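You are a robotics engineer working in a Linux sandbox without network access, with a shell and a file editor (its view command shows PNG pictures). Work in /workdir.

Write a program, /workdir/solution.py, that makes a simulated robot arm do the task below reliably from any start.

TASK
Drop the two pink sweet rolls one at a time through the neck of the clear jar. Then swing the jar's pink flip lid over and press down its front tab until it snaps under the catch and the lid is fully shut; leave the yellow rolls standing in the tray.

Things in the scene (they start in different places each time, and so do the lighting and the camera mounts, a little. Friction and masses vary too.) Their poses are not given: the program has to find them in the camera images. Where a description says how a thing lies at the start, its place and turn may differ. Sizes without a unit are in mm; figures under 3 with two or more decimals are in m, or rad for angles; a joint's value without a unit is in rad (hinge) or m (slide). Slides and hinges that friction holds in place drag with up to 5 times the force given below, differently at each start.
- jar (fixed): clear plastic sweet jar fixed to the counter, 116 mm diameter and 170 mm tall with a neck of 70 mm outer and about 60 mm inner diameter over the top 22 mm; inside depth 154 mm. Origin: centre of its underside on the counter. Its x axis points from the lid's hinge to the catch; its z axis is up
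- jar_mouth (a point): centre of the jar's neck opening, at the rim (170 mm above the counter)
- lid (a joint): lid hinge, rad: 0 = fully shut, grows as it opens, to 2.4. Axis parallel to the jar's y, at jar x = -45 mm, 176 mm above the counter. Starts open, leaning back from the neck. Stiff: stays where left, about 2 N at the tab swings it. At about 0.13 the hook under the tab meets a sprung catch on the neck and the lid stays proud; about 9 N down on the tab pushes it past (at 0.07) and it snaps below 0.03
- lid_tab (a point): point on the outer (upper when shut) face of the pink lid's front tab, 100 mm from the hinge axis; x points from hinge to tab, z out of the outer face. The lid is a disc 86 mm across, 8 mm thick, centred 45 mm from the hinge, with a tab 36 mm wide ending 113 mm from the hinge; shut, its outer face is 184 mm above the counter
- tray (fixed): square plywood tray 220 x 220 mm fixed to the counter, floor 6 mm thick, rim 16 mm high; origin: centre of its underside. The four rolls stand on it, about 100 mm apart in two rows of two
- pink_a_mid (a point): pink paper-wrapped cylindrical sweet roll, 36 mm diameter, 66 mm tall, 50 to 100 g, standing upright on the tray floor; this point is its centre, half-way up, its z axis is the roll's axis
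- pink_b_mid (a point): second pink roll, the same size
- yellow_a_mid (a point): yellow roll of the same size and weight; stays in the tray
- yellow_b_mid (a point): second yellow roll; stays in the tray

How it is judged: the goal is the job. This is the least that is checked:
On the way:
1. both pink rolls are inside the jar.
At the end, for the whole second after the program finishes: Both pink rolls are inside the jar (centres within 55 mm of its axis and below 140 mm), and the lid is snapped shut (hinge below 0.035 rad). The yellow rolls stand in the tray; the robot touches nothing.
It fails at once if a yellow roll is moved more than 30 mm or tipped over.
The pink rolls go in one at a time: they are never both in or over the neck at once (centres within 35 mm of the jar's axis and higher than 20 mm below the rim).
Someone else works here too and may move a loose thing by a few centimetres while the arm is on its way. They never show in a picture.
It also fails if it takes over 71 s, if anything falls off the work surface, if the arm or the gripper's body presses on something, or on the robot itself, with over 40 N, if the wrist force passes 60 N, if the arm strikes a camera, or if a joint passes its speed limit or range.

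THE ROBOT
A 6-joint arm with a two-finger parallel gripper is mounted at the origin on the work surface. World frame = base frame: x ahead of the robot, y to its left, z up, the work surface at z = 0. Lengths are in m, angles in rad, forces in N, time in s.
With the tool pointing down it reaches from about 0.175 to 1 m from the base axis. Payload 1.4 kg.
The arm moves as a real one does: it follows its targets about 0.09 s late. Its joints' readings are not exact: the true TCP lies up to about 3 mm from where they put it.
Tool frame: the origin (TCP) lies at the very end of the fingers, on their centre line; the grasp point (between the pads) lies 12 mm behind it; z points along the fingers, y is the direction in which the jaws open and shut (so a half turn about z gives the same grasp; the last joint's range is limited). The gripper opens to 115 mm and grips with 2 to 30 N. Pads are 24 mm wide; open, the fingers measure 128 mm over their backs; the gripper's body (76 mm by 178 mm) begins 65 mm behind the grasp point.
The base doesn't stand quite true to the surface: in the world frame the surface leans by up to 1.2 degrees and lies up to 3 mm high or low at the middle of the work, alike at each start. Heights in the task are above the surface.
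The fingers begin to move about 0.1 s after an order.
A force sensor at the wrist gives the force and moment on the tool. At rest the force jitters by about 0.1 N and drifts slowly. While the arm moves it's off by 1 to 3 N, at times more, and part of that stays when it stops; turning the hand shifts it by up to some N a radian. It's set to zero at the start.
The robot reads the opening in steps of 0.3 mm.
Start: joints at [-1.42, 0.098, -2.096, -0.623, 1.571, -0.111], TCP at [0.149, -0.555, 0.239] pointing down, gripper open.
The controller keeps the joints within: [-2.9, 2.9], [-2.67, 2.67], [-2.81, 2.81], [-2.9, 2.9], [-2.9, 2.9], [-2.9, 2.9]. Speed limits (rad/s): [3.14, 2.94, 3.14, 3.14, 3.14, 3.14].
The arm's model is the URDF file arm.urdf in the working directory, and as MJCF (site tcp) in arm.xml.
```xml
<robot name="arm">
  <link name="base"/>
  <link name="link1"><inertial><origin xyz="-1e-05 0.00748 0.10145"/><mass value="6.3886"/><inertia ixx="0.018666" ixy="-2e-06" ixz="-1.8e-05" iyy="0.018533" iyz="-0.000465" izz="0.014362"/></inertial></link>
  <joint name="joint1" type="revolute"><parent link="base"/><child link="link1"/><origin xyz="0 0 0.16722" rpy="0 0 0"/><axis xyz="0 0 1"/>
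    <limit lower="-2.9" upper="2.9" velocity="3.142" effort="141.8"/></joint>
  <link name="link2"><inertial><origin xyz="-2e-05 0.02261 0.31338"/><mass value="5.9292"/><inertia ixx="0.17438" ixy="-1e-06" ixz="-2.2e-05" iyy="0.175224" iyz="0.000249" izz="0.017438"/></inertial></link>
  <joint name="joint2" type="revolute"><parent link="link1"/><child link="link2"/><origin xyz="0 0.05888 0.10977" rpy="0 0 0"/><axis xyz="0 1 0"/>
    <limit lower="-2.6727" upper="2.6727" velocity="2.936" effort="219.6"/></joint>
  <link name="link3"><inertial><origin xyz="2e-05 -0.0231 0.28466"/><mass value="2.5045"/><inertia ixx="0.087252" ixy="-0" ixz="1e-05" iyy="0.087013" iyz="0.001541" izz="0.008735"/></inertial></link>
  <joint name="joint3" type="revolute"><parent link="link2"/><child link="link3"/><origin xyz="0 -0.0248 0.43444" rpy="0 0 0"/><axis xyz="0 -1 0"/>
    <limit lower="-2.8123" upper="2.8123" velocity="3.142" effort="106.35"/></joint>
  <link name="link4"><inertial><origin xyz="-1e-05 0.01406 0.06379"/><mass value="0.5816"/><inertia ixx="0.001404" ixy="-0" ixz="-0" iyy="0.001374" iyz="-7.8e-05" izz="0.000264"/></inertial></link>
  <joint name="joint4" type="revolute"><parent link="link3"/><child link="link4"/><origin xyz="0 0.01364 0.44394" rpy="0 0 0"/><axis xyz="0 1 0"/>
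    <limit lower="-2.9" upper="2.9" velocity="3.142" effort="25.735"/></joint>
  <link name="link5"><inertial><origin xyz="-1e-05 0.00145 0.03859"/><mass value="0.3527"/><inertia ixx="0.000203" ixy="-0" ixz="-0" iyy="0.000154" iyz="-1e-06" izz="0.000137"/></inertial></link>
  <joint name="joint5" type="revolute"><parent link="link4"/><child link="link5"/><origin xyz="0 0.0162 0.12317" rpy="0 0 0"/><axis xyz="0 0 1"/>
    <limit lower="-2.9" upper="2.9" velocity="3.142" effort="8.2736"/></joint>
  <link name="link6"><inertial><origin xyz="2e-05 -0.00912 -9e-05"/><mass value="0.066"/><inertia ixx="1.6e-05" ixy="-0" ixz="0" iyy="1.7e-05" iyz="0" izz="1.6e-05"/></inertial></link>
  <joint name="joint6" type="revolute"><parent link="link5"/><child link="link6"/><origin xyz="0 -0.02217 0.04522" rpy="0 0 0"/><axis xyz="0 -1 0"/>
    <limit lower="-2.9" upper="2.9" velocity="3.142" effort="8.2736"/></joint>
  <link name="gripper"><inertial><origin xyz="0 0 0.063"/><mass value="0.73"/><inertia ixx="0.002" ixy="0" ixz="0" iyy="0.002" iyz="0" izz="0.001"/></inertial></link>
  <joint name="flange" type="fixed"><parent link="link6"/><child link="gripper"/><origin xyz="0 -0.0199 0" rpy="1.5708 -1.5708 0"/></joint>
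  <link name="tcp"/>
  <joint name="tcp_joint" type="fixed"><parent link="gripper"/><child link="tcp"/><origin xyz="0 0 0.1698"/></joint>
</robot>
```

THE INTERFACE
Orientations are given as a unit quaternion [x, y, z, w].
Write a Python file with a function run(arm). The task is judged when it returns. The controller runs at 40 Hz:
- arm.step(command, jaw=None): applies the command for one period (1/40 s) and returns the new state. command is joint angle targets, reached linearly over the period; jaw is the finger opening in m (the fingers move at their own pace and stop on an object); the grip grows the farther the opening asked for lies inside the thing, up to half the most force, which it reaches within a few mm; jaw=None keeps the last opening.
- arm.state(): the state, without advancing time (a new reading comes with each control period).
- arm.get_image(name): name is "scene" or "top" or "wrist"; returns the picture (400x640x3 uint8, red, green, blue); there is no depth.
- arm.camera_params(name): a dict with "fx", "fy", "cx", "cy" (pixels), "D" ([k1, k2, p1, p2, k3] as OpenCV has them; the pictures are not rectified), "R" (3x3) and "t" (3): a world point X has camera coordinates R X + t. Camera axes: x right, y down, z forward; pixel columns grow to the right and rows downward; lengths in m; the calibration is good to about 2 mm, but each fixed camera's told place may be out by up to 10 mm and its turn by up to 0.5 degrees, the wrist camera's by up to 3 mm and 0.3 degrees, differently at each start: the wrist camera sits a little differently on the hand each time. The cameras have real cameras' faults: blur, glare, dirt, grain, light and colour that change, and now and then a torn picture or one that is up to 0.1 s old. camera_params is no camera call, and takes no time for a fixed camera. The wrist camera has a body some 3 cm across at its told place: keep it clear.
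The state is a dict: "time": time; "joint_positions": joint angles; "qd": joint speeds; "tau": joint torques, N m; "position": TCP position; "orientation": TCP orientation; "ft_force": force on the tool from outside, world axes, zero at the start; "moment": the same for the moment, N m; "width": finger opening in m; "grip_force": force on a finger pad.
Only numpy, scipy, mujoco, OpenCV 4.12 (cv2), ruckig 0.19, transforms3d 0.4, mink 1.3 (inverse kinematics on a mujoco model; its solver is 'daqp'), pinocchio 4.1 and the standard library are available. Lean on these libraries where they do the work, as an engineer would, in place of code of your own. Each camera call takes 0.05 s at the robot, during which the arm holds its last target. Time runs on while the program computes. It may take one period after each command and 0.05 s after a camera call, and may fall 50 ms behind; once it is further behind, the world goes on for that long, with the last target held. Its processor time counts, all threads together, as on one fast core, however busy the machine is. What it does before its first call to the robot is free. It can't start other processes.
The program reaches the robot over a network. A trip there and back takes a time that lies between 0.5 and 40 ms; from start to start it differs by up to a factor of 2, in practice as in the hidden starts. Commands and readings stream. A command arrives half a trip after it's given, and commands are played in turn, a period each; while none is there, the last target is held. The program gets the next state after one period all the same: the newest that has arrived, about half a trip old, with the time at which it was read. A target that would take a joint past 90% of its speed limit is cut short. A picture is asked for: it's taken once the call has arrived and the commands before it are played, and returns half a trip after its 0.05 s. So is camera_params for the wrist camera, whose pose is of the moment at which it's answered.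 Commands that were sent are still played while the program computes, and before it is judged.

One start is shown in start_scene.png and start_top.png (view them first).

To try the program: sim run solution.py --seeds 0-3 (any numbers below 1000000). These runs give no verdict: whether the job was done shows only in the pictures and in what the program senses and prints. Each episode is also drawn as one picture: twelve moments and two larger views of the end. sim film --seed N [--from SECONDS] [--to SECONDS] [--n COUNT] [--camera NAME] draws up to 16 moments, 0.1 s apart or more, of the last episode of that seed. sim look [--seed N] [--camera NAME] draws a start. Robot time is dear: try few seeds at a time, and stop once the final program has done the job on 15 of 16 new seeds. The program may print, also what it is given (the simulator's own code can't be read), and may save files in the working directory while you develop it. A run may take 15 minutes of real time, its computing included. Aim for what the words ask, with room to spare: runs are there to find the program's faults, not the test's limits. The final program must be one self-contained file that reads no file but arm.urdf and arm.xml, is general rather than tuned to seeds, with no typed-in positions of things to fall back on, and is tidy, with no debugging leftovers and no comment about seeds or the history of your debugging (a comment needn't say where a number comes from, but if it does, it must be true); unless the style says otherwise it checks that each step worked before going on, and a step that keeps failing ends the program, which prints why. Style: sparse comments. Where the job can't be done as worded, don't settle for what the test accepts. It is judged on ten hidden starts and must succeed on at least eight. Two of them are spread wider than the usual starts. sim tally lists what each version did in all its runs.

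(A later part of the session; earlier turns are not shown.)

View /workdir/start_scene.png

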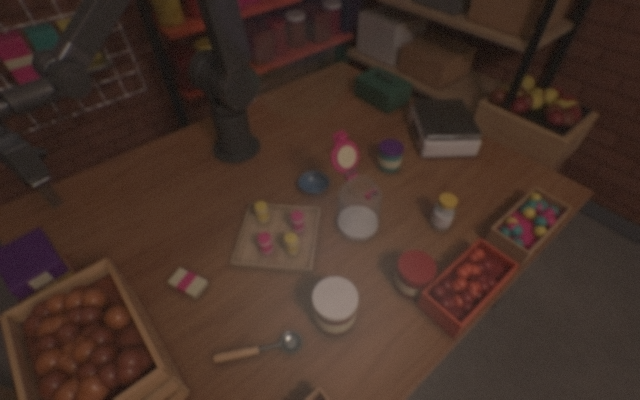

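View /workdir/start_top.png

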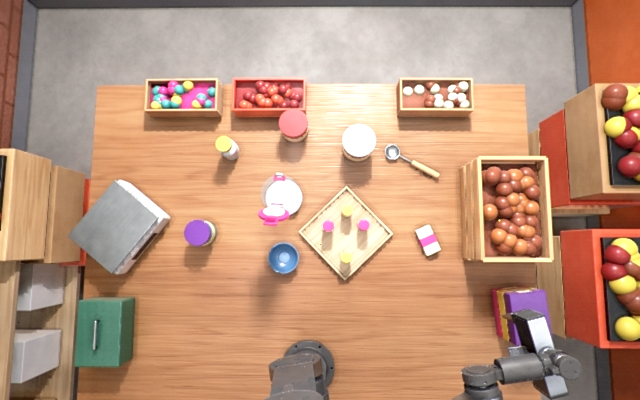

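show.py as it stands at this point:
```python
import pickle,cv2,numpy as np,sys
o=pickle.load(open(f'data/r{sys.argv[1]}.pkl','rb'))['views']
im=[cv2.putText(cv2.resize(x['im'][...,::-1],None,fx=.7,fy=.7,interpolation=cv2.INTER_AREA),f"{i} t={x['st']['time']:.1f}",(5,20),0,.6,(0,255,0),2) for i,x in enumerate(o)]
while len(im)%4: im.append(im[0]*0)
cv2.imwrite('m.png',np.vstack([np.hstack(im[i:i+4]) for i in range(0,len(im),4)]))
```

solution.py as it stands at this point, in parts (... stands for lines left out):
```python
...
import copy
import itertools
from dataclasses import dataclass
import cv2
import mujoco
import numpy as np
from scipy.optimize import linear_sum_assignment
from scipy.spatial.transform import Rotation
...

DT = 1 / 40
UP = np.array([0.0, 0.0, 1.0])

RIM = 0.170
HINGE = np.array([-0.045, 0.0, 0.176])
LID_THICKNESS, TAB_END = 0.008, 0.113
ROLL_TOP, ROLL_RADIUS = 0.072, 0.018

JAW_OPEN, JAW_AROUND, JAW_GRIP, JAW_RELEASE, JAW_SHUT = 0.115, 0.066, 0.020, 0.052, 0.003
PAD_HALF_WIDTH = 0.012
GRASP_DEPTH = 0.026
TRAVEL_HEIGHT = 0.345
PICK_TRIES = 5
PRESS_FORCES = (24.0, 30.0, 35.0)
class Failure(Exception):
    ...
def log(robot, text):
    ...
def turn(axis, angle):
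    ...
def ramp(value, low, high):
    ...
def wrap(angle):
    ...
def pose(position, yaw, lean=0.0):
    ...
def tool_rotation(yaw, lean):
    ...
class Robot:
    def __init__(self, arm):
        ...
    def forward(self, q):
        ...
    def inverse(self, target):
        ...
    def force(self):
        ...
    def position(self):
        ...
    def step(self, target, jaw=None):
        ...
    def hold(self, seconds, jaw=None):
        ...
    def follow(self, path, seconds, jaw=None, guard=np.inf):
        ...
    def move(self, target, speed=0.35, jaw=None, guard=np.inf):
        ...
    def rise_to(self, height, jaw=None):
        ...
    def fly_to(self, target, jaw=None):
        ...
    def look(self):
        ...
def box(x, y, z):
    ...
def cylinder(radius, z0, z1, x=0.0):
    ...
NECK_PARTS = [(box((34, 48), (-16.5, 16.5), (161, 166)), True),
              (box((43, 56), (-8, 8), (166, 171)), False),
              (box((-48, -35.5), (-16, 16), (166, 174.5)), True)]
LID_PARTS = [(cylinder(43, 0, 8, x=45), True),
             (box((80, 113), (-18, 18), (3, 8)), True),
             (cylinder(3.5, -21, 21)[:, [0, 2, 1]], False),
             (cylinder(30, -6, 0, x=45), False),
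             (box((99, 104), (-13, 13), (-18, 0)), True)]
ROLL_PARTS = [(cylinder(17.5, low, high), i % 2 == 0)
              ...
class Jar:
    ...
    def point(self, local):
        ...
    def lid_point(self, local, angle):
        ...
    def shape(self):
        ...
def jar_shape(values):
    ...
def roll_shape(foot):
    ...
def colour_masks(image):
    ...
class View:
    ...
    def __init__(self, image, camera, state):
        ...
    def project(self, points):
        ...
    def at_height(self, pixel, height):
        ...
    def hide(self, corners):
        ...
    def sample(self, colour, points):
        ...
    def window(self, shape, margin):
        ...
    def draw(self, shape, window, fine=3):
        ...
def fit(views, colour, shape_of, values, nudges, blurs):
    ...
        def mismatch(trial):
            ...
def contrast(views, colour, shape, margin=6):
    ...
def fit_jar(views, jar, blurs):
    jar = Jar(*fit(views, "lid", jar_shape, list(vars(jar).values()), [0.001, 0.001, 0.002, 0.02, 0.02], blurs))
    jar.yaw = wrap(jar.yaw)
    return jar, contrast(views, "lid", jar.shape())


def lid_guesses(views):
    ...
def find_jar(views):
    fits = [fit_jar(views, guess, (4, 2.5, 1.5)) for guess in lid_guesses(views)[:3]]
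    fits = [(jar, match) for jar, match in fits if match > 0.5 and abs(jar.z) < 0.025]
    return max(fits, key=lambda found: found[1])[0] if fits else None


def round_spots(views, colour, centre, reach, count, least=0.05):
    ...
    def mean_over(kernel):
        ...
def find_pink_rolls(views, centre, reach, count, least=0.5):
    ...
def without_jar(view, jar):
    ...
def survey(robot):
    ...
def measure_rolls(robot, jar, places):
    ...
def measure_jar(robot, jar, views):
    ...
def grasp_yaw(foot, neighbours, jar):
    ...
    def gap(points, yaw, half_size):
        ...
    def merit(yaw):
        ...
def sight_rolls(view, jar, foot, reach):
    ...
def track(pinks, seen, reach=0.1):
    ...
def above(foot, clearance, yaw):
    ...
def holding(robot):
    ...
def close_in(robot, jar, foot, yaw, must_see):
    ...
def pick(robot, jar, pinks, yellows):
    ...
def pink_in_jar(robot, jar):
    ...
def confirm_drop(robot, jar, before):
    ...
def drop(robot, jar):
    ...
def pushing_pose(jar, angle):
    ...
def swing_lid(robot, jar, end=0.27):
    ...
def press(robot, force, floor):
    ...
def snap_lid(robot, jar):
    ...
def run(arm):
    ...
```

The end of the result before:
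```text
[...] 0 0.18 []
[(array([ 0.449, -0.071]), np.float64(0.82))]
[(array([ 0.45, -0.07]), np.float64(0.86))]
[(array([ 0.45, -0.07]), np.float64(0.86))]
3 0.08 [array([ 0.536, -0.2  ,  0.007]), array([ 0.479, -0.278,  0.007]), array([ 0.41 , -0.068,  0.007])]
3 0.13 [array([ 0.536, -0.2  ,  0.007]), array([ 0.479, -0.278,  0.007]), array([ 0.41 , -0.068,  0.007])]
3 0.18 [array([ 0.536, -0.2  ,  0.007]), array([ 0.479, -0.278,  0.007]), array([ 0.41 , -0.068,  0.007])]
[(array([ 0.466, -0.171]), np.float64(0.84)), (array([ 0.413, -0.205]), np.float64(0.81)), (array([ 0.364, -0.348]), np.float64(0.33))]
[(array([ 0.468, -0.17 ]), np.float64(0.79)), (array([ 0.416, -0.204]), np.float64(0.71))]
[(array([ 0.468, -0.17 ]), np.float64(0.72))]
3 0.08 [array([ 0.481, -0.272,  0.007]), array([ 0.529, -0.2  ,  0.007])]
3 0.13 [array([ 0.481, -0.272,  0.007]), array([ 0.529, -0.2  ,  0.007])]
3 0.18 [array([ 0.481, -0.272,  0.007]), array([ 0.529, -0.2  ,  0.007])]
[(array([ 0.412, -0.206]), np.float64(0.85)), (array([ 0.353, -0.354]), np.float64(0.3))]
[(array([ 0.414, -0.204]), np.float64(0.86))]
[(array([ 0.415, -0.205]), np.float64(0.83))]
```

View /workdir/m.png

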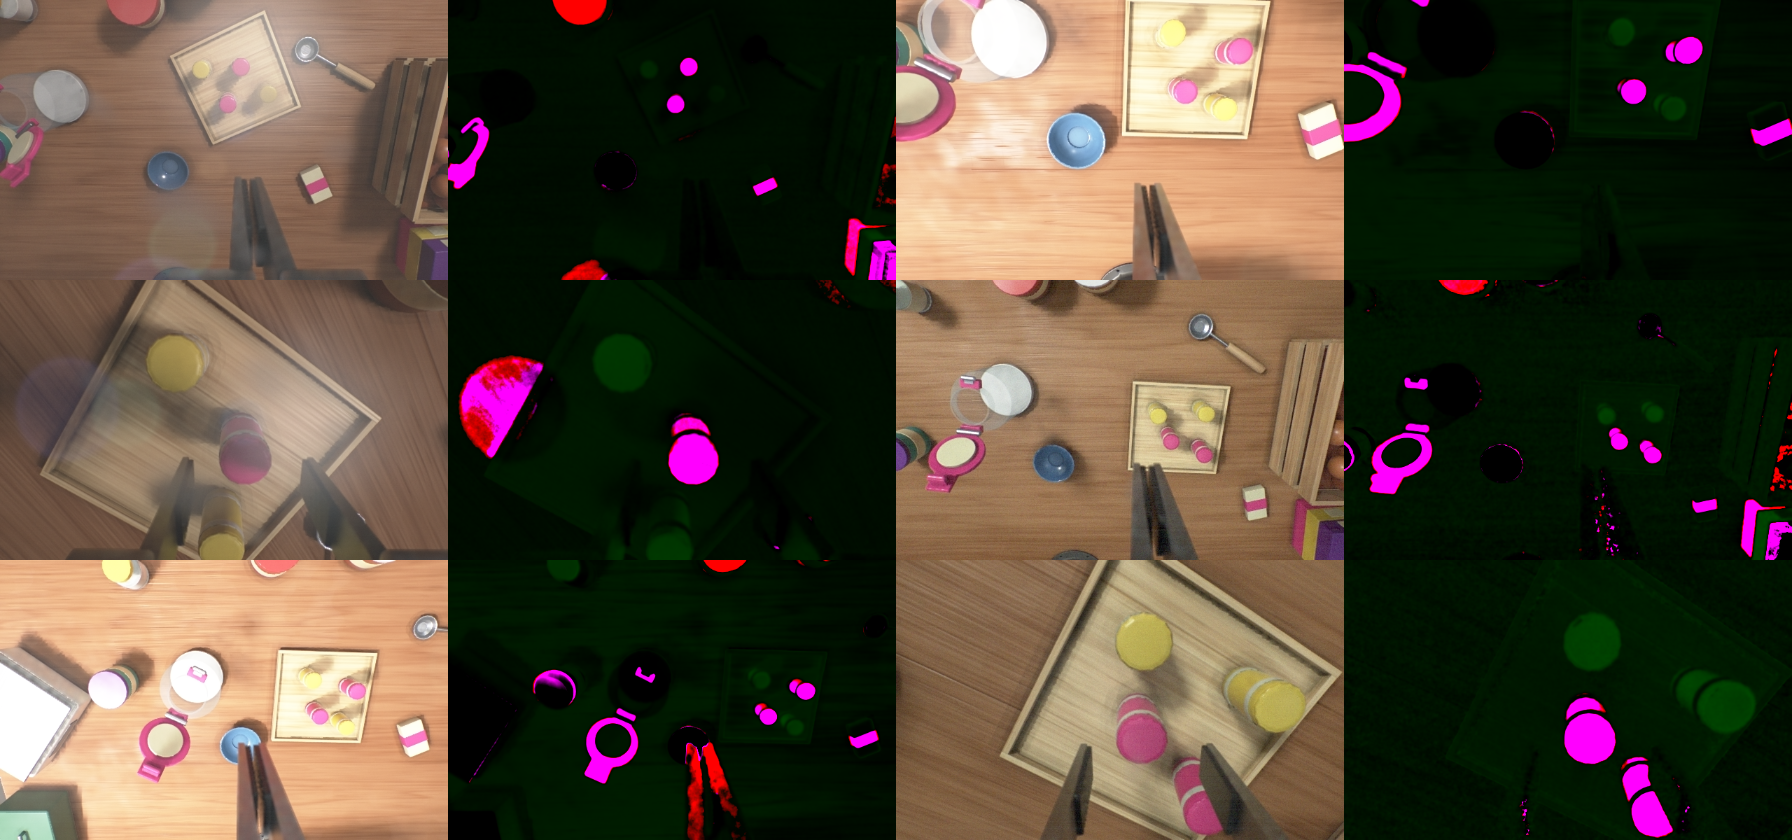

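```bash
cd /workdir; sed -n '/the job$/,$p' solution.py; awk 'length>120' solution.py; sim run solution.py --seeds 100-103
```

```text
# ---------------------------------------------------------------- the job

def survey(robot):
    """Scan the counter ahead of the robot for the jar and for places where a pink roll may stand."""
    robot.rise_to(TRAVEL_HEIGHT + 0.02, JAW_SHUT)
    for stations in ([(0.58, -0.16), (0.58, 0.12)], [(0.70, 0.22), (0.70, -0.22)], [(0.46, -0.25), (0.46, 0.25)]):
        views = []
        for x, y in stations:
            robot.move(pose([x, y, 0.48], 0.0))
            views.append(robot.look())
        jar = find_jar(views)
        if jar is not None:
            masked = [without_jar(view, jar) for view in views]
            places = find_pink_rolls(masked, np.array([jar.x, 0.0, jar.z]), 0.55, 12, least=0.35)
            if places:
                return jar, places, views
    raise Failure("could not find " + ("the jar" if jar is None else "a pink roll"))


def measure_rolls(robot, jar, places):
    """Look at the likely places from two sides until two pink and two yellow rolls are found together."""
    for place, yaw in itertools.islice(zip(itertools.cycle(places), (0.0, 0.5, -0.5, 0.0)), 4):
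        views = []
        for side in (0.08, -0.08):
            robot.fly_to(pose(place + turn("z", yaw) @ [-0.03, side, TRAVEL_HEIGHT - 0.02], yaw), JAW_SHUT)
            views.append(without_jar(robot.look(), jar))
        pinks = [fit(views, "roll", roll_shape, foot, [0.001, 0.001, 0.002], (3, 1.5, 1.2))
                 for foot in find_pink_rolls(views, place, 0.2, 6, least=0.4)]
        pinks = [foot for foot in pinks if abs(foot[2]) < 0.018 and contrast(views, "roll", roll_shape(foot)) > 0.5][:2]
        if len(pinks) < 2 or np.linalg.norm(pinks[0] - pinks[1]) < 0.033:
            continue
        middle = np.mean(pinks, 0)
        yellows = round_spots(views, "yellow", middle, 0.16, 2)
        if len(yellows) == 2:
            pinks = [np.r_[foot[:2], middle[2]] for foot in pinks]
            log(robot, f"pink rolls at {np.round(pinks, 3).tolist()}, yellow at {np.round(yellows, 3).tolist()}")
            return pinks, yellows
    raise Failure("could not find the four rolls")


def measure_jar(robot, jar, views):
    """Refine the jar's pose from close by, with the hand turned as it will be for the drop."""
    for side in (0.0, 0.04, -0.04):
        close = []
        for local, lean in (([-0.03, side, TRAVEL_HEIGHT], 0.0), ([0.04, side, TRAVEL_HEIGHT - 0.01], 0.4)):
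            robot.move(pose(jar.point(local), jar.yaw, lean), jaw=JAW_OPEN)
            close.append(robot.look())
        refined, _ = fit_jar(views + close, jar, (4, 2, 1.5))
        match = contrast(close, "lid", refined.shape())
        if match > 0.6 and abs(refined.z) < 0.02:
            log(robot, f"jar at {np.round(refined.point([0, 0, 0]), 4)}, turned {refined.yaw:.2f}, "
                       f"lid at {refined.lid:.2f}, match {match:.2f}")
            return refined
    raise Failure("the jar does not match its model from close by")


def grasp_yaw(foot, neighbours, jar):
    """The hand's turn at which the fingers best clear the other rolls, and the body and camera the jar."""
    def gap(points, yaw, half_size):
        local = ((np.array(points) - foot) @ turn("z", yaw))[:, :2]
        return np.linalg.norm(np.maximum(np.abs(local) - half_size, 0), axis=1).min()

    def merit(yaw):
        fingers = gap(neighbours, yaw, [0.014, JAW_AROUND / 2 + 0.012]) - ROLL_RADIUS
        hand = min(gap([jar.point([0, 0, 0])], yaw, [0.038, 0.089]) - 0.058,
                   gap(jar.lid_point([[0.045, 0, 0], [0.09, 0, 0]], jar.lid), yaw, [0.038, 0.089]) - 0.043)
        camera = np.linalg.norm((foot + turn("z", yaw) @ [0.083, 0, 0] - jar.point([-0.03, 0, 0]))[:2]) - 0.11
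        return min(fingers, hand, camera, 0.03) - 0.004 * abs(yaw - jar.yaw)

    return max(np.arctan2(foot[1], foot[0]) + np.linspace(-1.7, 1.7, 35), key=merit)


def sight_rolls(view, jar, foot, reach):
    """The pink rolls standing outside the jar within reach of foot, nearest first."""
    rolls = [roll for roll in find_pink_rolls([view], foot, reach, 5, least=0.45)
             if np.linalg.norm((roll - jar.point([0, 0, 0]))[:2]) > 0.07]
    return sorted(rolls, key=lambda roll: np.linalg.norm(roll - foot))


def track(pinks, seen, reach=0.1):
    """Move each place in pinks to the roll seen for it; return whether the first was seen."""
    if not seen:
        return False
    distance = np.minimum(np.linalg.norm(np.array(pinks)[:, None] - np.array(seen), axis=2), reach)
    matches = {i: j for i, j in zip(*linear_sum_assignment(distance)) if distance[i, j] < reach}
    for i, j in matches.items():
        pinks[i] = seen[j]
    return 0 in matches


def above(foot, clearance, yaw):
    return pose(foot + (ROLL_TOP + clearance) * UP, yaw)


def holding(robot):
    return abs(robot.state["width"] - 2 * ROLL_RADIUS) < 0.005 and robot.state["grip_force"] > 2


def close_in(robot, jar, foot, yaw, must_see):
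    """Lower the open fingers around the roll, looking again in case it is moved; return what went wrong."""
    for clearance, tolerance, speed in ((0.016, 0.008, 0.15), (-GRASP_DEPTH, 0.007, 0.04)):
        if not robot.move(above(foot, clearance, yaw), speed, JAW_AROUND, guard=7):
            return "the fingers met something on the way down"
        rolls = sight_rolls(without_jar(robot.look(), jar), jar, foot, 0.06)
        if rolls:
            moved, foot = np.linalg.norm(rolls[0] - foot), rolls[0]
            if moved > tolerance:
                return f"the roll is {1000 * moved:.0f} mm from where it was"
        elif must_see:
            return "lost sight of the roll"
    return None


def pick(robot, jar, pinks, yellows):
    """Lift pinks[0] to travel height, and keep the places in pinks up to date."""
    yaw = grasp_yaw(pinks[0], pinks[1:] + yellows, jar)
    robot.fly_to(above(pinks[0], 0.13, yaw), JAW_OPEN)
    for attempt in range(PICK_TRIES):
        view = without_jar(robot.look(), jar)
        if not track(pinks, sight_rolls(view, jar, pinks[0], 0.2)):
            log(robot, "the roll is not in sight; looking from another side")
            yaw += 0.9 if yaw < np.arctan2(pinks[0][1], pinks[0][0]) else -0.9
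            robot.move(above(pinks[0], 0.2, yaw))
            continue
        yellows_now = round_spots([view], "yellow", pinks[0], 0.12, 2, least=0.13)
        yaw = grasp_yaw(pinks[0], pinks[1:] + yellows + yellows_now, jar)
        if abs(yaw - robot.pose[3]) > 0.25 or np.linalg.norm(robot.pose[:2] - pinks[0][:2]) > 0.02:
            robot.move(above(pinks[0], robot.pose[2] - pinks[0][2] - ROLL_TOP, yaw), jaw=JAW_AROUND)
        # The hand's shadow can hide the roll; a later try trusts the look from higher up.
        problem = close_in(robot, jar, pinks[0], yaw, must_see=attempt == 0)
        if problem is None:
            robot.hold(0.7, JAW_GRIP)
            if holding(robot):
                robot.rise_to(TRAVEL_HEIGHT)
                if holding(robot):
                    return
            problem = "the roll is not between the fingers"
            robot.hold(0.5, JAW_AROUND)
        log(robot, f"{problem}; trying again")
        robot.rise_to(ROLL_TOP + 0.13)
        robot.move(above(pinks[0], 0.13, yaw), jaw=JAW_OPEN)
    raise Failure("could not pick up a pink roll")


def pink_in_jar(robot, jar):
    """Pink area, in m^2, that shows through the jar's body."""
    view = without_jar(robot.look(), jar)
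    inside = jar.point(cylinder(50, 20, 110))
    window = view.window([(inside, True)], 1)
    pixels = (view.draw([(inside, True)], window) * view.valid[window] * view.colour["roll"][window]).sum()
    return pixels * ((view.R @ inside.mean(0) + view.t)[2] / view.K[0, 0]) ** 2


def confirm_drop(robot, jar, before):
    """Check that more pink shows in the jar than before; return the area seen from above."""
    areas = []
    for local, lean in (([0, 0, TRAVEL_HEIGHT], 0.0), ([0.04, 0.06, TRAVEL_HEIGHT], 0.35)):
        robot.move(pose(jar.point(local), jar.yaw, lean), jaw=JAW_OPEN)
        areas.append(pink_in_jar(robot, jar))
        if areas[-1] > before + 3e-4:
            log(robot, f"roll dropped: {1e4 * areas[-1]:.0f} cm^2 of pink in the jar")
            return areas[0]
    raise Failure("the dropped roll does not show inside the jar")


def drop(robot, jar):
    """Lower the held roll half-way into the neck and let go."""
    robot.fly_to(pose(jar.point([0, 0, TRAVEL_HEIGHT]), jar.yaw))
    hover = RIM + (ROLL_TOP - 0.006 - GRASP_DEPTH) + 0.012
    for x, y in ((0, 0), (0.008, 0), (-0.008, 0), (0, 0.008), (0, -0.008)):
        robot.move(pose(jar.point([x, y, hover]), jar.yaw))
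        robot.hold(0.15)
        if not holding(robot):
            raise Failure("the roll slipped out of the fingers")
        if robot.move(pose(jar.point([x, y, RIM + 0.010]), jar.yaw), 0.04, guard=5):
            break
        log(robot, "the roll met the rim; trying beside it")
        robot.rise_to(jar.z + hover)
    else:
        raise Failure("the roll does not go into the neck")
    robot.hold(0.6, JAW_RELEASE)


def pushing_pose(jar, angle):
    """Pose at which the shut fingers touch the lid at this angle: on the tab's end, then on its outer face."""
    # The overhang shrinks as the lid rises, so that friction lifts the tab instead of dragging it back.
    overhang = np.interp(angle, [0.2, 1.2, np.pi / 2, 2.6], [0.008, 0.018, 0.018, 0.034])
    if angle > np.pi / 2:
        corner = jar.lid_point([TAB_END, 0, LID_THICKNESS], angle) - overhang * UP
    else:
        corner = jar.lid_point([TAB_END - overhang, 0, LID_THICKNESS], angle)
    return pose(corner - turn("z", jar.yaw) @ [PAD_HALF_WIDTH, 0, 0], jar.yaw)


def swing_lid(robot, jar, end=0.27):
    start = jar.lid + 0.24
    behind = pushing_pose(jar, start)
    robot.fly_to(pose([*behind[:2], TRAVEL_HEIGHT - 0.02], jar.yaw), JAW_SHUT)
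    if not robot.move(behind, 0.08, guard=7):
        raise Failure("the fingers met something behind the lid")
    if not robot.follow(lambda u: pushing_pose(jar, start + u * (end - start)), 5.0, guard=38):
        raise Failure("the lid does not swing")


def press(robot, force, floor):
    """Go down until the fingers are held up with this force; return their height then, or None."""
    unloaded, steady = robot.force[2], 0
    for _ in range(round(6 / DT)):
        pushing = robot.force[2] - unloaded
        steady = steady + 1 if pushing > 0.85 * force else 0
        if steady >= 10:
            return robot.position[2]
        if robot.position[2] < floor:
            break
        speed = np.clip(0.0006 * (force - pushing), -0.02, 0.012)
        robot.step(robot.pose - [0, 0, speed * DT, 0, 0])
    return None


def snap_lid(robot, jar):
    """Press the tab down to its stop, then feel that it has stayed there."""
    tab = jar.lid_point([0.096, 0, LID_THICKNESS], 0.0)
    robot.rise_to(robot.pose[2] + 0.006)
    for force in PRESS_FORCES:
        robot.move(pose(tab + 0.033 * UP, jar.yaw))
        robot.hold(0.2)
        height = press(robot, force, floor=tab[2] - 0.012)
        if height is None:
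            log(robot, "the press found no stop")
            continue
        robot.move(pose([*tab[:2], height + 0.018], jar.yaw), 0.04)
        robot.hold(0.2)
        stayed = robot.move(pose([*tab[:2], height + 0.003], jar.yaw), 0.015, guard=3)
        log(robot, f"pressed with {force:.0f} N to {1000 * (height - tab[2]):+.1f} mm from the shut height; "
                   f"the tab {'stayed down' if stayed else 'came back up'}")
        if stayed and height < tab[2] + 0.006:
            return
    raise Failure("the lid does not snap shut")


def run(arm):
    robot = Robot(arm)
    try:
        jar, places, views = survey(robot)
        jar = measure_jar(robot, jar, views)
        pinks, yellows = measure_rolls(robot, jar, places)
        shown = 0.0
        while pinks:
            pick(robot, jar, pinks, yellows)
            drop(robot, jar)
            shown = confirm_drop(robot, jar, shown)
            pinks.pop(0)
        swing_lid(robot, jar)
        snap_lid(robot, jar)
        log(robot, "done")
    except Failure as why:
        log(robot, f"stopped: {why}")
    robot.rise_to(TRAVEL_HEIGHT)
    robot.hold(0.2)
seed 100: ran (49.98 s, 0.44 s of it while the program computed)
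  peaks (forces smoothed over 0.04 s; joint_speed as a share of its limit): {'wrist_N': 30.96, 'joint_speed': 0.59}
  printed:
    [  7.3 s] jar at [6.336e-01 1.638e-01 4.000e-04], turned -0.80, lid at 2.01, match 0.81
    [ 10.2 s] pink rolls at [[0.469, -0.045, 0.003], [0.501, -0.122, 0.003]], yellow at [[0.436, -0.162, 0.003], [0.385, -0.075, 0.003]]
    [ 22.0 s] roll dropped: 12 cm^2 of pink in the jar
    [ 34.4 s] roll dropped: 17 cm^2 of pink in the jar
    [ 47.7 s] pressed with 24 N to -1.4 mm from the shut height; the tab stayed down
    [ 47.7 s] done
seed 101: ran (50.07 s, 0.47 s of it while the program computed)
  peaks (forces smoothed over 0.04 s; joint_speed as a share of its limit): {'wrist_N': 26.55, 'joint_speed': 0.55}
  printed:
    [  7.1 s] jar at [0.5451 0.1265 0.0006], turned 0.26, lid at 2.14, match 0.87
    [ 10.0 s] pink rolls at [[0.411, -0.245, 0.007], [0.355, -0.292, 0.007]], yellow at [[0.361, -0.188, 0.007], [0.448, -0.302, 0.007]]
    [ 21.7 s] roll dropped: 11 cm^2 of pink in the jar
    [ 34.1 s] roll dropped: 17 cm^2 of pink in the jar
    [ 47.8 s] pressed with 24 N to -0.9 mm from the shut height; the tab stayed down
    [ 47.8 s] done
seed 102: ran (51.09 s, 0.43 s of it while the program computed)
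  peaks (forces smoothed over 0.04 s; joint_speed as a share of its limit): {'wrist_N': 25.52, 'joint_speed': 0.59}
  printed:
    [  7.1 s] jar at [ 0.5005  0.1589 -0.0023], turned 0.27, lid at 1.98, match 0.83
    [ 10.6 s] pink rolls at [[0.465, -0.078, 0.001], [0.462, -0.146, 0.001]], yellow at [[0.369, -0.188, 0.001], [0.369, -0.086, 0.001]]
    [ 23.2 s] roll dropped: 15 cm^2 of pink in the jar
    [ 35.2 s] roll dropped: 25 cm^2 of pink in the jar
    [ 48.8 s] pressed with 24 N to +2.4 mm from the shut height; the tab stayed down
    [ 48.8 s] done
seed 103: ran (51.93 s, 0.47 s of it while the program computed)
  peaks (forces smoothed over 0.04 s; joint_speed as a share of its limit): {'wrist_N': 31.86, 'joint_speed': 0.48}
  printed:
    [  7.4 s] jar at [6.327e-01 1.700e-01 4.000e-04], turned 0.76, lid at 2.18, match 0.84
    [ 11.2 s] pink rolls at [[0.56, -0.29, 0.002], [0.564, -0.2, 0.002]], yellow at [[0.624, -0.315, 0.002], [0.639, -0.213, 0.002]]
    [ 23.8 s] roll dropped: 12 cm^2 of pink in the jar
    [ 36.1 s] roll dropped: 20 cm^2 of pink in the jar
    [ 49.6 s] pressed with 24 N to -1.4 mm from the shut height; the tab stayed down
    [ 49.6 s] done
seed 100 drawn, picture: /workdir/pics/film_13_100.png
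seed 101 drawn, picture: /workdir/pics/film_13_101.png
seed 102 drawn, picture: /workdir/pics/film_13_102.png
seed 103 drawn, picture: /workdir/pics/film_13_103.png
4 run
```

```bash
cd /workdir; python - <<'E'
s=open('solution.py').read()
s=s.replace("itertools.islice(zip(itertools.cycle(places), (0.0, 0.5, -0.5, 0.0)), 4)","zip(itertools.cycle(places), (0.0, 0.5, -0.5, 0.0))")
s=s.replace("{np.round(refined.point([0, 0, 0]), 4)}","{np.round(refined.point([0, 0, 0]), 3).tolist()}")
s=s.replace("ROLL_TOP, ROLL_RADIUS = 0.072, 0.018","ROLL_TOP, ROLL_HEIGHT, ROLL_RADIUS = 0.072, 0.066, 0.018").replace("RIM + (ROLL_TOP - 0.006 - GRASP_DEPTH) + 0.012","RIM + ROLL_HEIGHT - GRASP_DEPTH + 0.012")
s=s.replace("    return jar, contrast(views, \"lid\", jar.shape())","    return jar").replace("refined, _ = fit_jar","refined = fit_jar")
s=s.replace('''    fits = [(jar, match) for jar, match in fits if match > 0.5 and abs(jar.z) < 0.025]
    return max(fits, key=lambda found: found[1])[0] if fits else None''','''    matches = [contrast(views, "lid", jar.shape()) if abs(jar.z) < 0.025 else 0 for jar in fits]
    return fits[np.argmax(matches)] if max(matches, default=0) > 0.5 else None''')
i=s.index("def measure_rolls"); j=s.index("def measure_jar"); k=s.index("def grasp_yaw")
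s=s[:i]+s[j:k]+s[i:j]+s[k:]
open('solution.py','w').write(s)
E
cat solution.py hook.py > dev.py; cat >> dev.py <<'E'
_n=dict(c=0,d=0)
_ci=close_in
def close_in(robot,jar,foot,yaw,must_see):
    _n['c']+=1
    if _n['c']==1: foot=foot+turn('z',yaw)@[0.012,0.03,0]
    return _ci(robot,jar,foot,yaw,must_see)
_dr=drop
def drop(robot,jar):
    _n['d']+=1
    if _n['d']==1: jar=Jar(*jar.point([-.016,0,0]),jar.yaw,jar.lid)
    _dr(robot,jar)
E
sim run dev.py --seeds 47; mv data/new_*.pkl data/r47.pkl; python show.py 47
```

View /workdir/m.png

```text
seed 47: ran (57.12 s, 0.42 s of it while the program computed)
  peaks (forces smoothed over 0.04 s; joint_speed as a share of its limit): {'wrist_N': 30.12, 'joint_speed': 0.59}
  printed:
    [  7.5 s] jar at [0.539, 0.091, -0.0], turned -0.96, lid at 2.23, match 0.83
    [ 11.3 s] pink rolls at [[0.572, -0.112, 0.003], [0.547, -0.175, 0.003]], yellow at [[0.486, -0.204, 0.003], [0.48, -0.102, 0.003]]
    [ 16.0 s] the roll is 31 mm from where it was; trying again
    [ 24.7 s] the roll met the rim; trying beside it
    [ 28.4 s] roll dropped: 13 cm^2 of pink in the jar
    [ 41.5 s] roll dropped: 23 cm^2 of pink in the jar
    [ 54.8 s] pressed with 24 N to +0.3 mm from the shut height; the tab stayed down
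    [ 54.8 s] done
seed 47 drawn, picture: /workdir/pics/film_14_47.png
1 run
```

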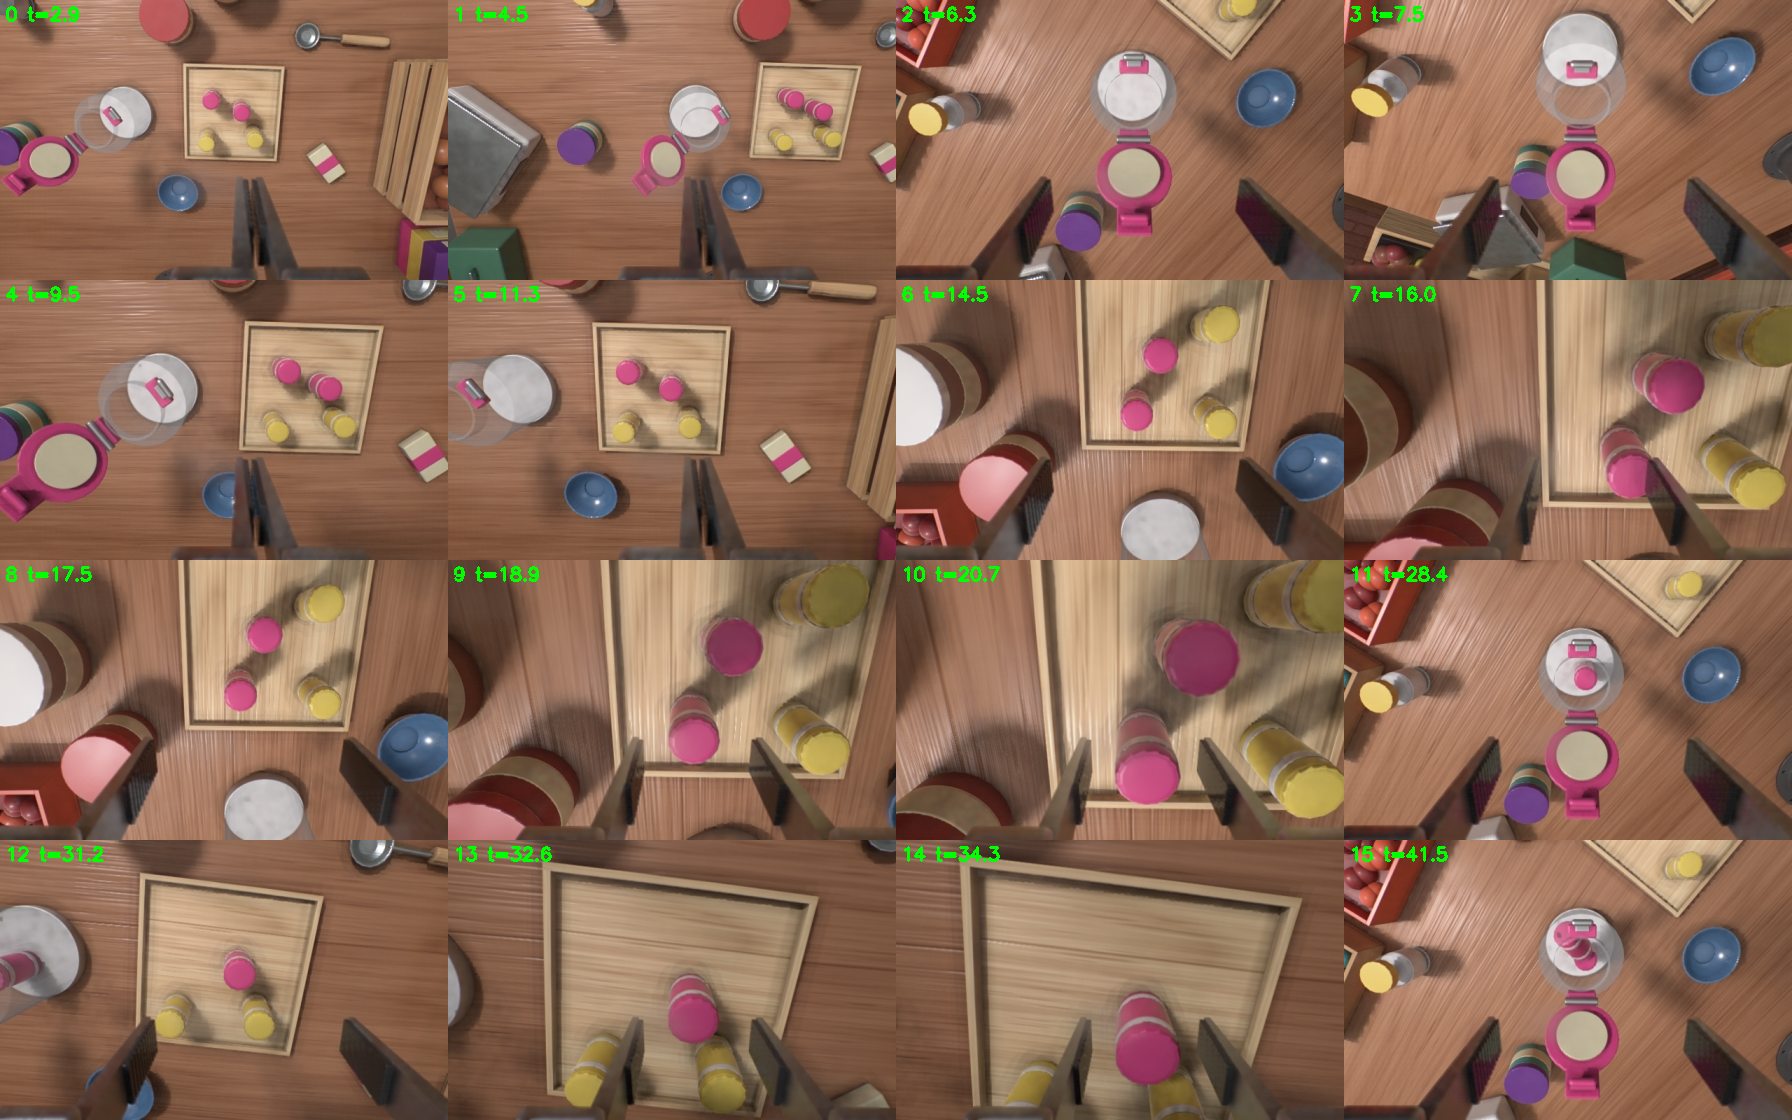

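```bash
cd /workdir; md5sum solution.py; sim run solution.py --seeds 200-204
```

```text
3dd524819a03f24b45ff492ce950e7e8  solution.py
seed 200: ran (52.28 s, 0.54 s of it while the program computed)
  peaks (forces smoothed over 0.04 s; joint_speed as a share of its limit): {'wrist_N': 30.92, 'joint_speed': 0.59}
  printed:
    [  7.3 s] jar at [0.675, 0.126, -0.002], turned -0.50, lid at 2.17, match 0.88
    [ 11.1 s] pink rolls at [[0.645, -0.295, -0.0], [0.54, -0.28, -0.0]], yellow at [[0.525, -0.346, -0.0], [0.621, -0.37, -0.0]]
    [ 24.0 s] roll dropped: 7 cm^2 of pink in the jar
    [ 36.5 s] roll dropped: 18 cm^2 of pink in the jar
    [ 50.0 s] pressed with 24 N to +1.0 mm from the shut height; the tab stayed down
    [ 50.0 s] done
seed 201: ran (48.22 s, 0.53 s of it while the program computed)
  peaks (forces smoothed over 0.04 s; joint_speed as a share of its limit): {'wrist_N': 31.72, 'joint_speed': 0.5}
  printed:
    [  7.2 s] jar at [0.541, 0.099, -0.001], turned 0.43, lid at 1.84, match 0.87
    [  9.9 s] pink rolls at [[0.673, -0.142, -0.001], [0.605, -0.082, -0.001]], yellow at [[0.659, -0.044, -0.001], [0.593, -0.155, -0.001]]
    [ 21.5 s] roll dropped: 12 cm^2 of pink in the jar
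    [ 33.2 s] roll dropped: 16 cm^2 of pink in the jar
    [ 45.9 s] pressed with 24 N to +0.2 mm from the shut height; the tab stayed down
    [ 45.9 s] done
seed 202: ran (49.96 s, 0.59 s of it while the program computed)
  peaks (forces smoothed over 0.04 s; joint_speed as a share of its limit): {'wrist_N': 28.51, 'joint_speed': 0.58}
  printed:
    [  7.6 s] jar at [0.461, 0.126, 0.002], turned -0.90, lid at 2.04, match 0.80
    [ 10.5 s] pink rolls at [[0.464, -0.132, 0.005], [0.469, -0.066, 0.005]], yellow at [[0.526, -0.172, 0.005], [0.562, -0.085, 0.005]]
    [ 22.8 s] roll dropped: 12 cm^2 of pink in the jar
    [ 34.5 s] roll dropped: 24 cm^2 of pink in the jar
    [ 47.7 s] pressed with 24 N to -1.8 mm from the shut height; the tab stayed down
    [ 47.7 s] done
seed 203: ran (57.41 s, 0.78 s of it while the program computed)
  peaks (forces smoothed over 0.04 s; joint_speed as a share of its limit): {'wrist_N': 26.76, 'joint_speed': 0.45}
  printed:
    [ 13.8 s] jar at [0.597, 0.195, -0.001], turned -0.32, lid at 1.94, match 0.78
    [ 17.7 s] pink rolls at [[0.566, -0.166, 0.0], [0.628, -0.184, 0.0]], yellow at [[0.518, -0.095, 0.0], [0.62, -0.077, 0.0]]
    [ 29.5 s] roll dropped: 14 cm^2 of pink in the jar
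    [ 41.7 s] roll dropped: 25 cm^2 of pink in the jar
    [ 55.1 s] pressed with 24 N to -0.1 mm from the shut height; the tab stayed down
    [ 55.1 s] done
seed 204: ran (54.25 s, 0.39 s of it while the program computed)
  peaks (forces smoothed over 0.04 s; joint_speed as a share of its limit): {'wrist_N': 26.0, 'joint_speed': 0.6}
  printed:
    [  7.2 s] jar at [0.662, 0.27, -0.0], turned 0.71, lid at 1.91, match 0.76
    [ 11.7 s] pink rolls at [[0.445, -0.149, 0.004], [0.374, -0.216, 0.004]], yellow at [[0.462, -0.271, 0.004], [0.417, -0.025, 0.004]]
    [ 24.7 s] roll dropped: 14 cm^2 of pink in the jar
    [ 37.9 s] roll dropped: 21 cm^2 of pink in the jar
    [ 52.0 s] pressed with 24 N to -1.2 mm from the shut height; the tab stayed down
    [ 52.0 s] done
seed 200 drawn, picture: /workdir/pics/film_19_200.png
seed 201 drawn, picture: /workdir/pics/film_19_201.png
seed 202 drawn, picture: /workdir/pics/film_19_202.png
seed 203 drawn, picture: /workdir/pics/film_19_203.png
seed 204 drawn, picture: /workdir/pics/film_19_204.png
5 run
```

```bash
cd /workdir; cat solution.py hook.py > dev.py; cat >> dev.py <<'E'
def pick(*a): raise Failure("perception only")
E
for s in 203 204; do sim run dev.py --seeds $s | grep '\['; mv data/new_*.pkl data/r$s.pkl; python show.py $s; cp m.png m$s.png; done
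python - <<'E'
import pickle,numpy as np,solution as S
np.set_printoptions(precision=3,suppress=True,linewidth=160)
D=pickle.load(open('data/r203.pkl','rb'))['views']; V=[S.View(o['im'],o['cam'],o['st']) for o in D]
for i in (0,2,4):
    vs=V[i:i+2]
    for g in S.lid_guesses(vs)[:4]:
        j=S.fit_jar(vs,g,(4,2.5,1.5)); print(i,np.array(list(vars(g).values())),np.array(list(vars(j).values())),S.contrast(vs,'lid',j.shape()))
    print([(q,S.contrast(vs,'roll',S.roll_shape(q))) for q in S.find_pink_rolls(vs,np.array([.6,0,0]),.55,12,.2)])
E
```

View /workdir/m203.png

View /workdir/m204.png

```text
    [ 13.8 s] jar at [0.597, 0.195, -0.001], turned -0.32, lid at 1.94, match 0.77
    [ 17.6 s] pink rolls at [[0.628, -0.184, 0.001], [0.566, -0.166, 0.001]], yellow at [[0.518, -0.095, 0.001], [0.62, -0.077, 0.001]]
    [ 17.6 s] stopped: perception only
    [  7.3 s] jar at [0.662, 0.27, -0.0], turned 0.71, lid at 1.91, match 0.77
    [ 11.8 s] pink rolls at [[0.445, -0.149, 0.003], [0.374, -0.217, 0.003]], yellow at [[0.463, -0.271, 0.003], [0.418, -0.025, 0.003]]
    [ 11.8 s] stopped: perception only
0 [ 0.613  0.195  0.    -0.262  2.3  ] [ 0.609  0.201 -0.006 -0.194  2.25 ] 0.4118043973517236
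0 [ 0.612  0.195  0.    -0.262  2.3  ] [ 0.607  0.199 -0.005 -0.21   2.215] 0.39981137775044445
0 [ 0.319 -0.534  0.    -2.094  1.8  ] [ 0.333 -0.529  0.014 -1.968  1.859] 0.2728788879692768
0 [ 0.562 -0.16   0.    -2.356  2.3  ] [ 0.564 -0.163 -0.006 -2.312  2.272] 0.09047200471356612
[(array([ 0.629, -0.186,  0.   ]), np.float64(0.8051376678018913)), (array([ 0.567, -0.166,  0.   ]), np.float64(0.7840742682766217)), (array([ 0.413, -0.316,  0.   ]), np.float64(0.3304390871907601)), (array([0.438, 0.353, 0.   ]), np.float64(0.2688164376274008)), (array([0.479, 0.295, 0.   ]), np.float64(0.22209169573593585))]
2 [0.641 0.226 0.    1.047 2.3  ] [ 0.645  0.23  -0.002  1.027  2.302] 0.07093888014123786
2 [ 0.767  0.322  0.    -3.142  1.8  ] [ 0.771  0.329 -0.038 -3.019  1.82 ] 0.3873896079720668
2 [ 0.67  -0.139  0.    -1.309  2.3  ] [ 0.667 -0.14  -0.003 -1.314  2.312] 0.05255202831449496
2 [ 0.615 -0.114  0.    -2.094  2.05 ] [ 0.611 -0.116 -0.003 -2.094  2.083] -0.020228956448297794
[(array([ 0.568, -0.167,  0.   ]), np.float64(0.7329852231075339)), (array([ 0.63 , -0.186,  0.   ]), np.float64(0.7260455634817979)), (array([0.885, 0.319, 0.   ]), np.float64(0.5698728330783621)), (array([0.891, 0.478, 0.   ]), np.float64(0.4991774671792025)), (array([0.859, 0.401, 0.   ]), np.float64(0.41036743087322675)), (array([0.855, 0.347, 0.   ]), np.float64(0.31771411376789704)), (array([ 0.423, -0.29 ,  0.   ]), np.float64(0.2303694046529686)), (array([0.78 , 0.003, 0.   ]), np.float64(0.20876463945918244))]
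4 [ 0.601  0.179  0.    -0.524  2.05 ] [ 0.598  0.191 -0.016 -0.332  1.969] 0.874803155146921
4 [0.611 0.234 0.    0.262 2.05 ] [ 0.617  0.227 -0.054  0.253  2.171] 0.40791965117130524
4 [ 0.327 -0.554  0.    -1.047  1.8  ] [ 0.346 -0.528  0.041 -1.019  1.733] 0.13630304563364465
4 [ 0.64  -0.144  0.     0.524  2.05 ] [ 0.647 -0.113 -0.089  0.72   2.244] 0.2655691624700124
[(array([ 0.567, -0.165,  0.   ]), np.float64(0.7144769319323043)), (array([ 0.629, -0.184,  0.   ]), np.float64(0.7032053942351619)), (array([ 0.407, -0.338,  0.   ]), np.float64(0.45852620381896314)), (array([0.545, 0.243, 0.   ]), np.float64(0.2970030666973089)), (array([0.428, 0.349, 0.   ]), np.float64(0.2704173900231224)), (array([0.452, 0.387, 0.   ]), np.float64(0.2574864943242815))]
```

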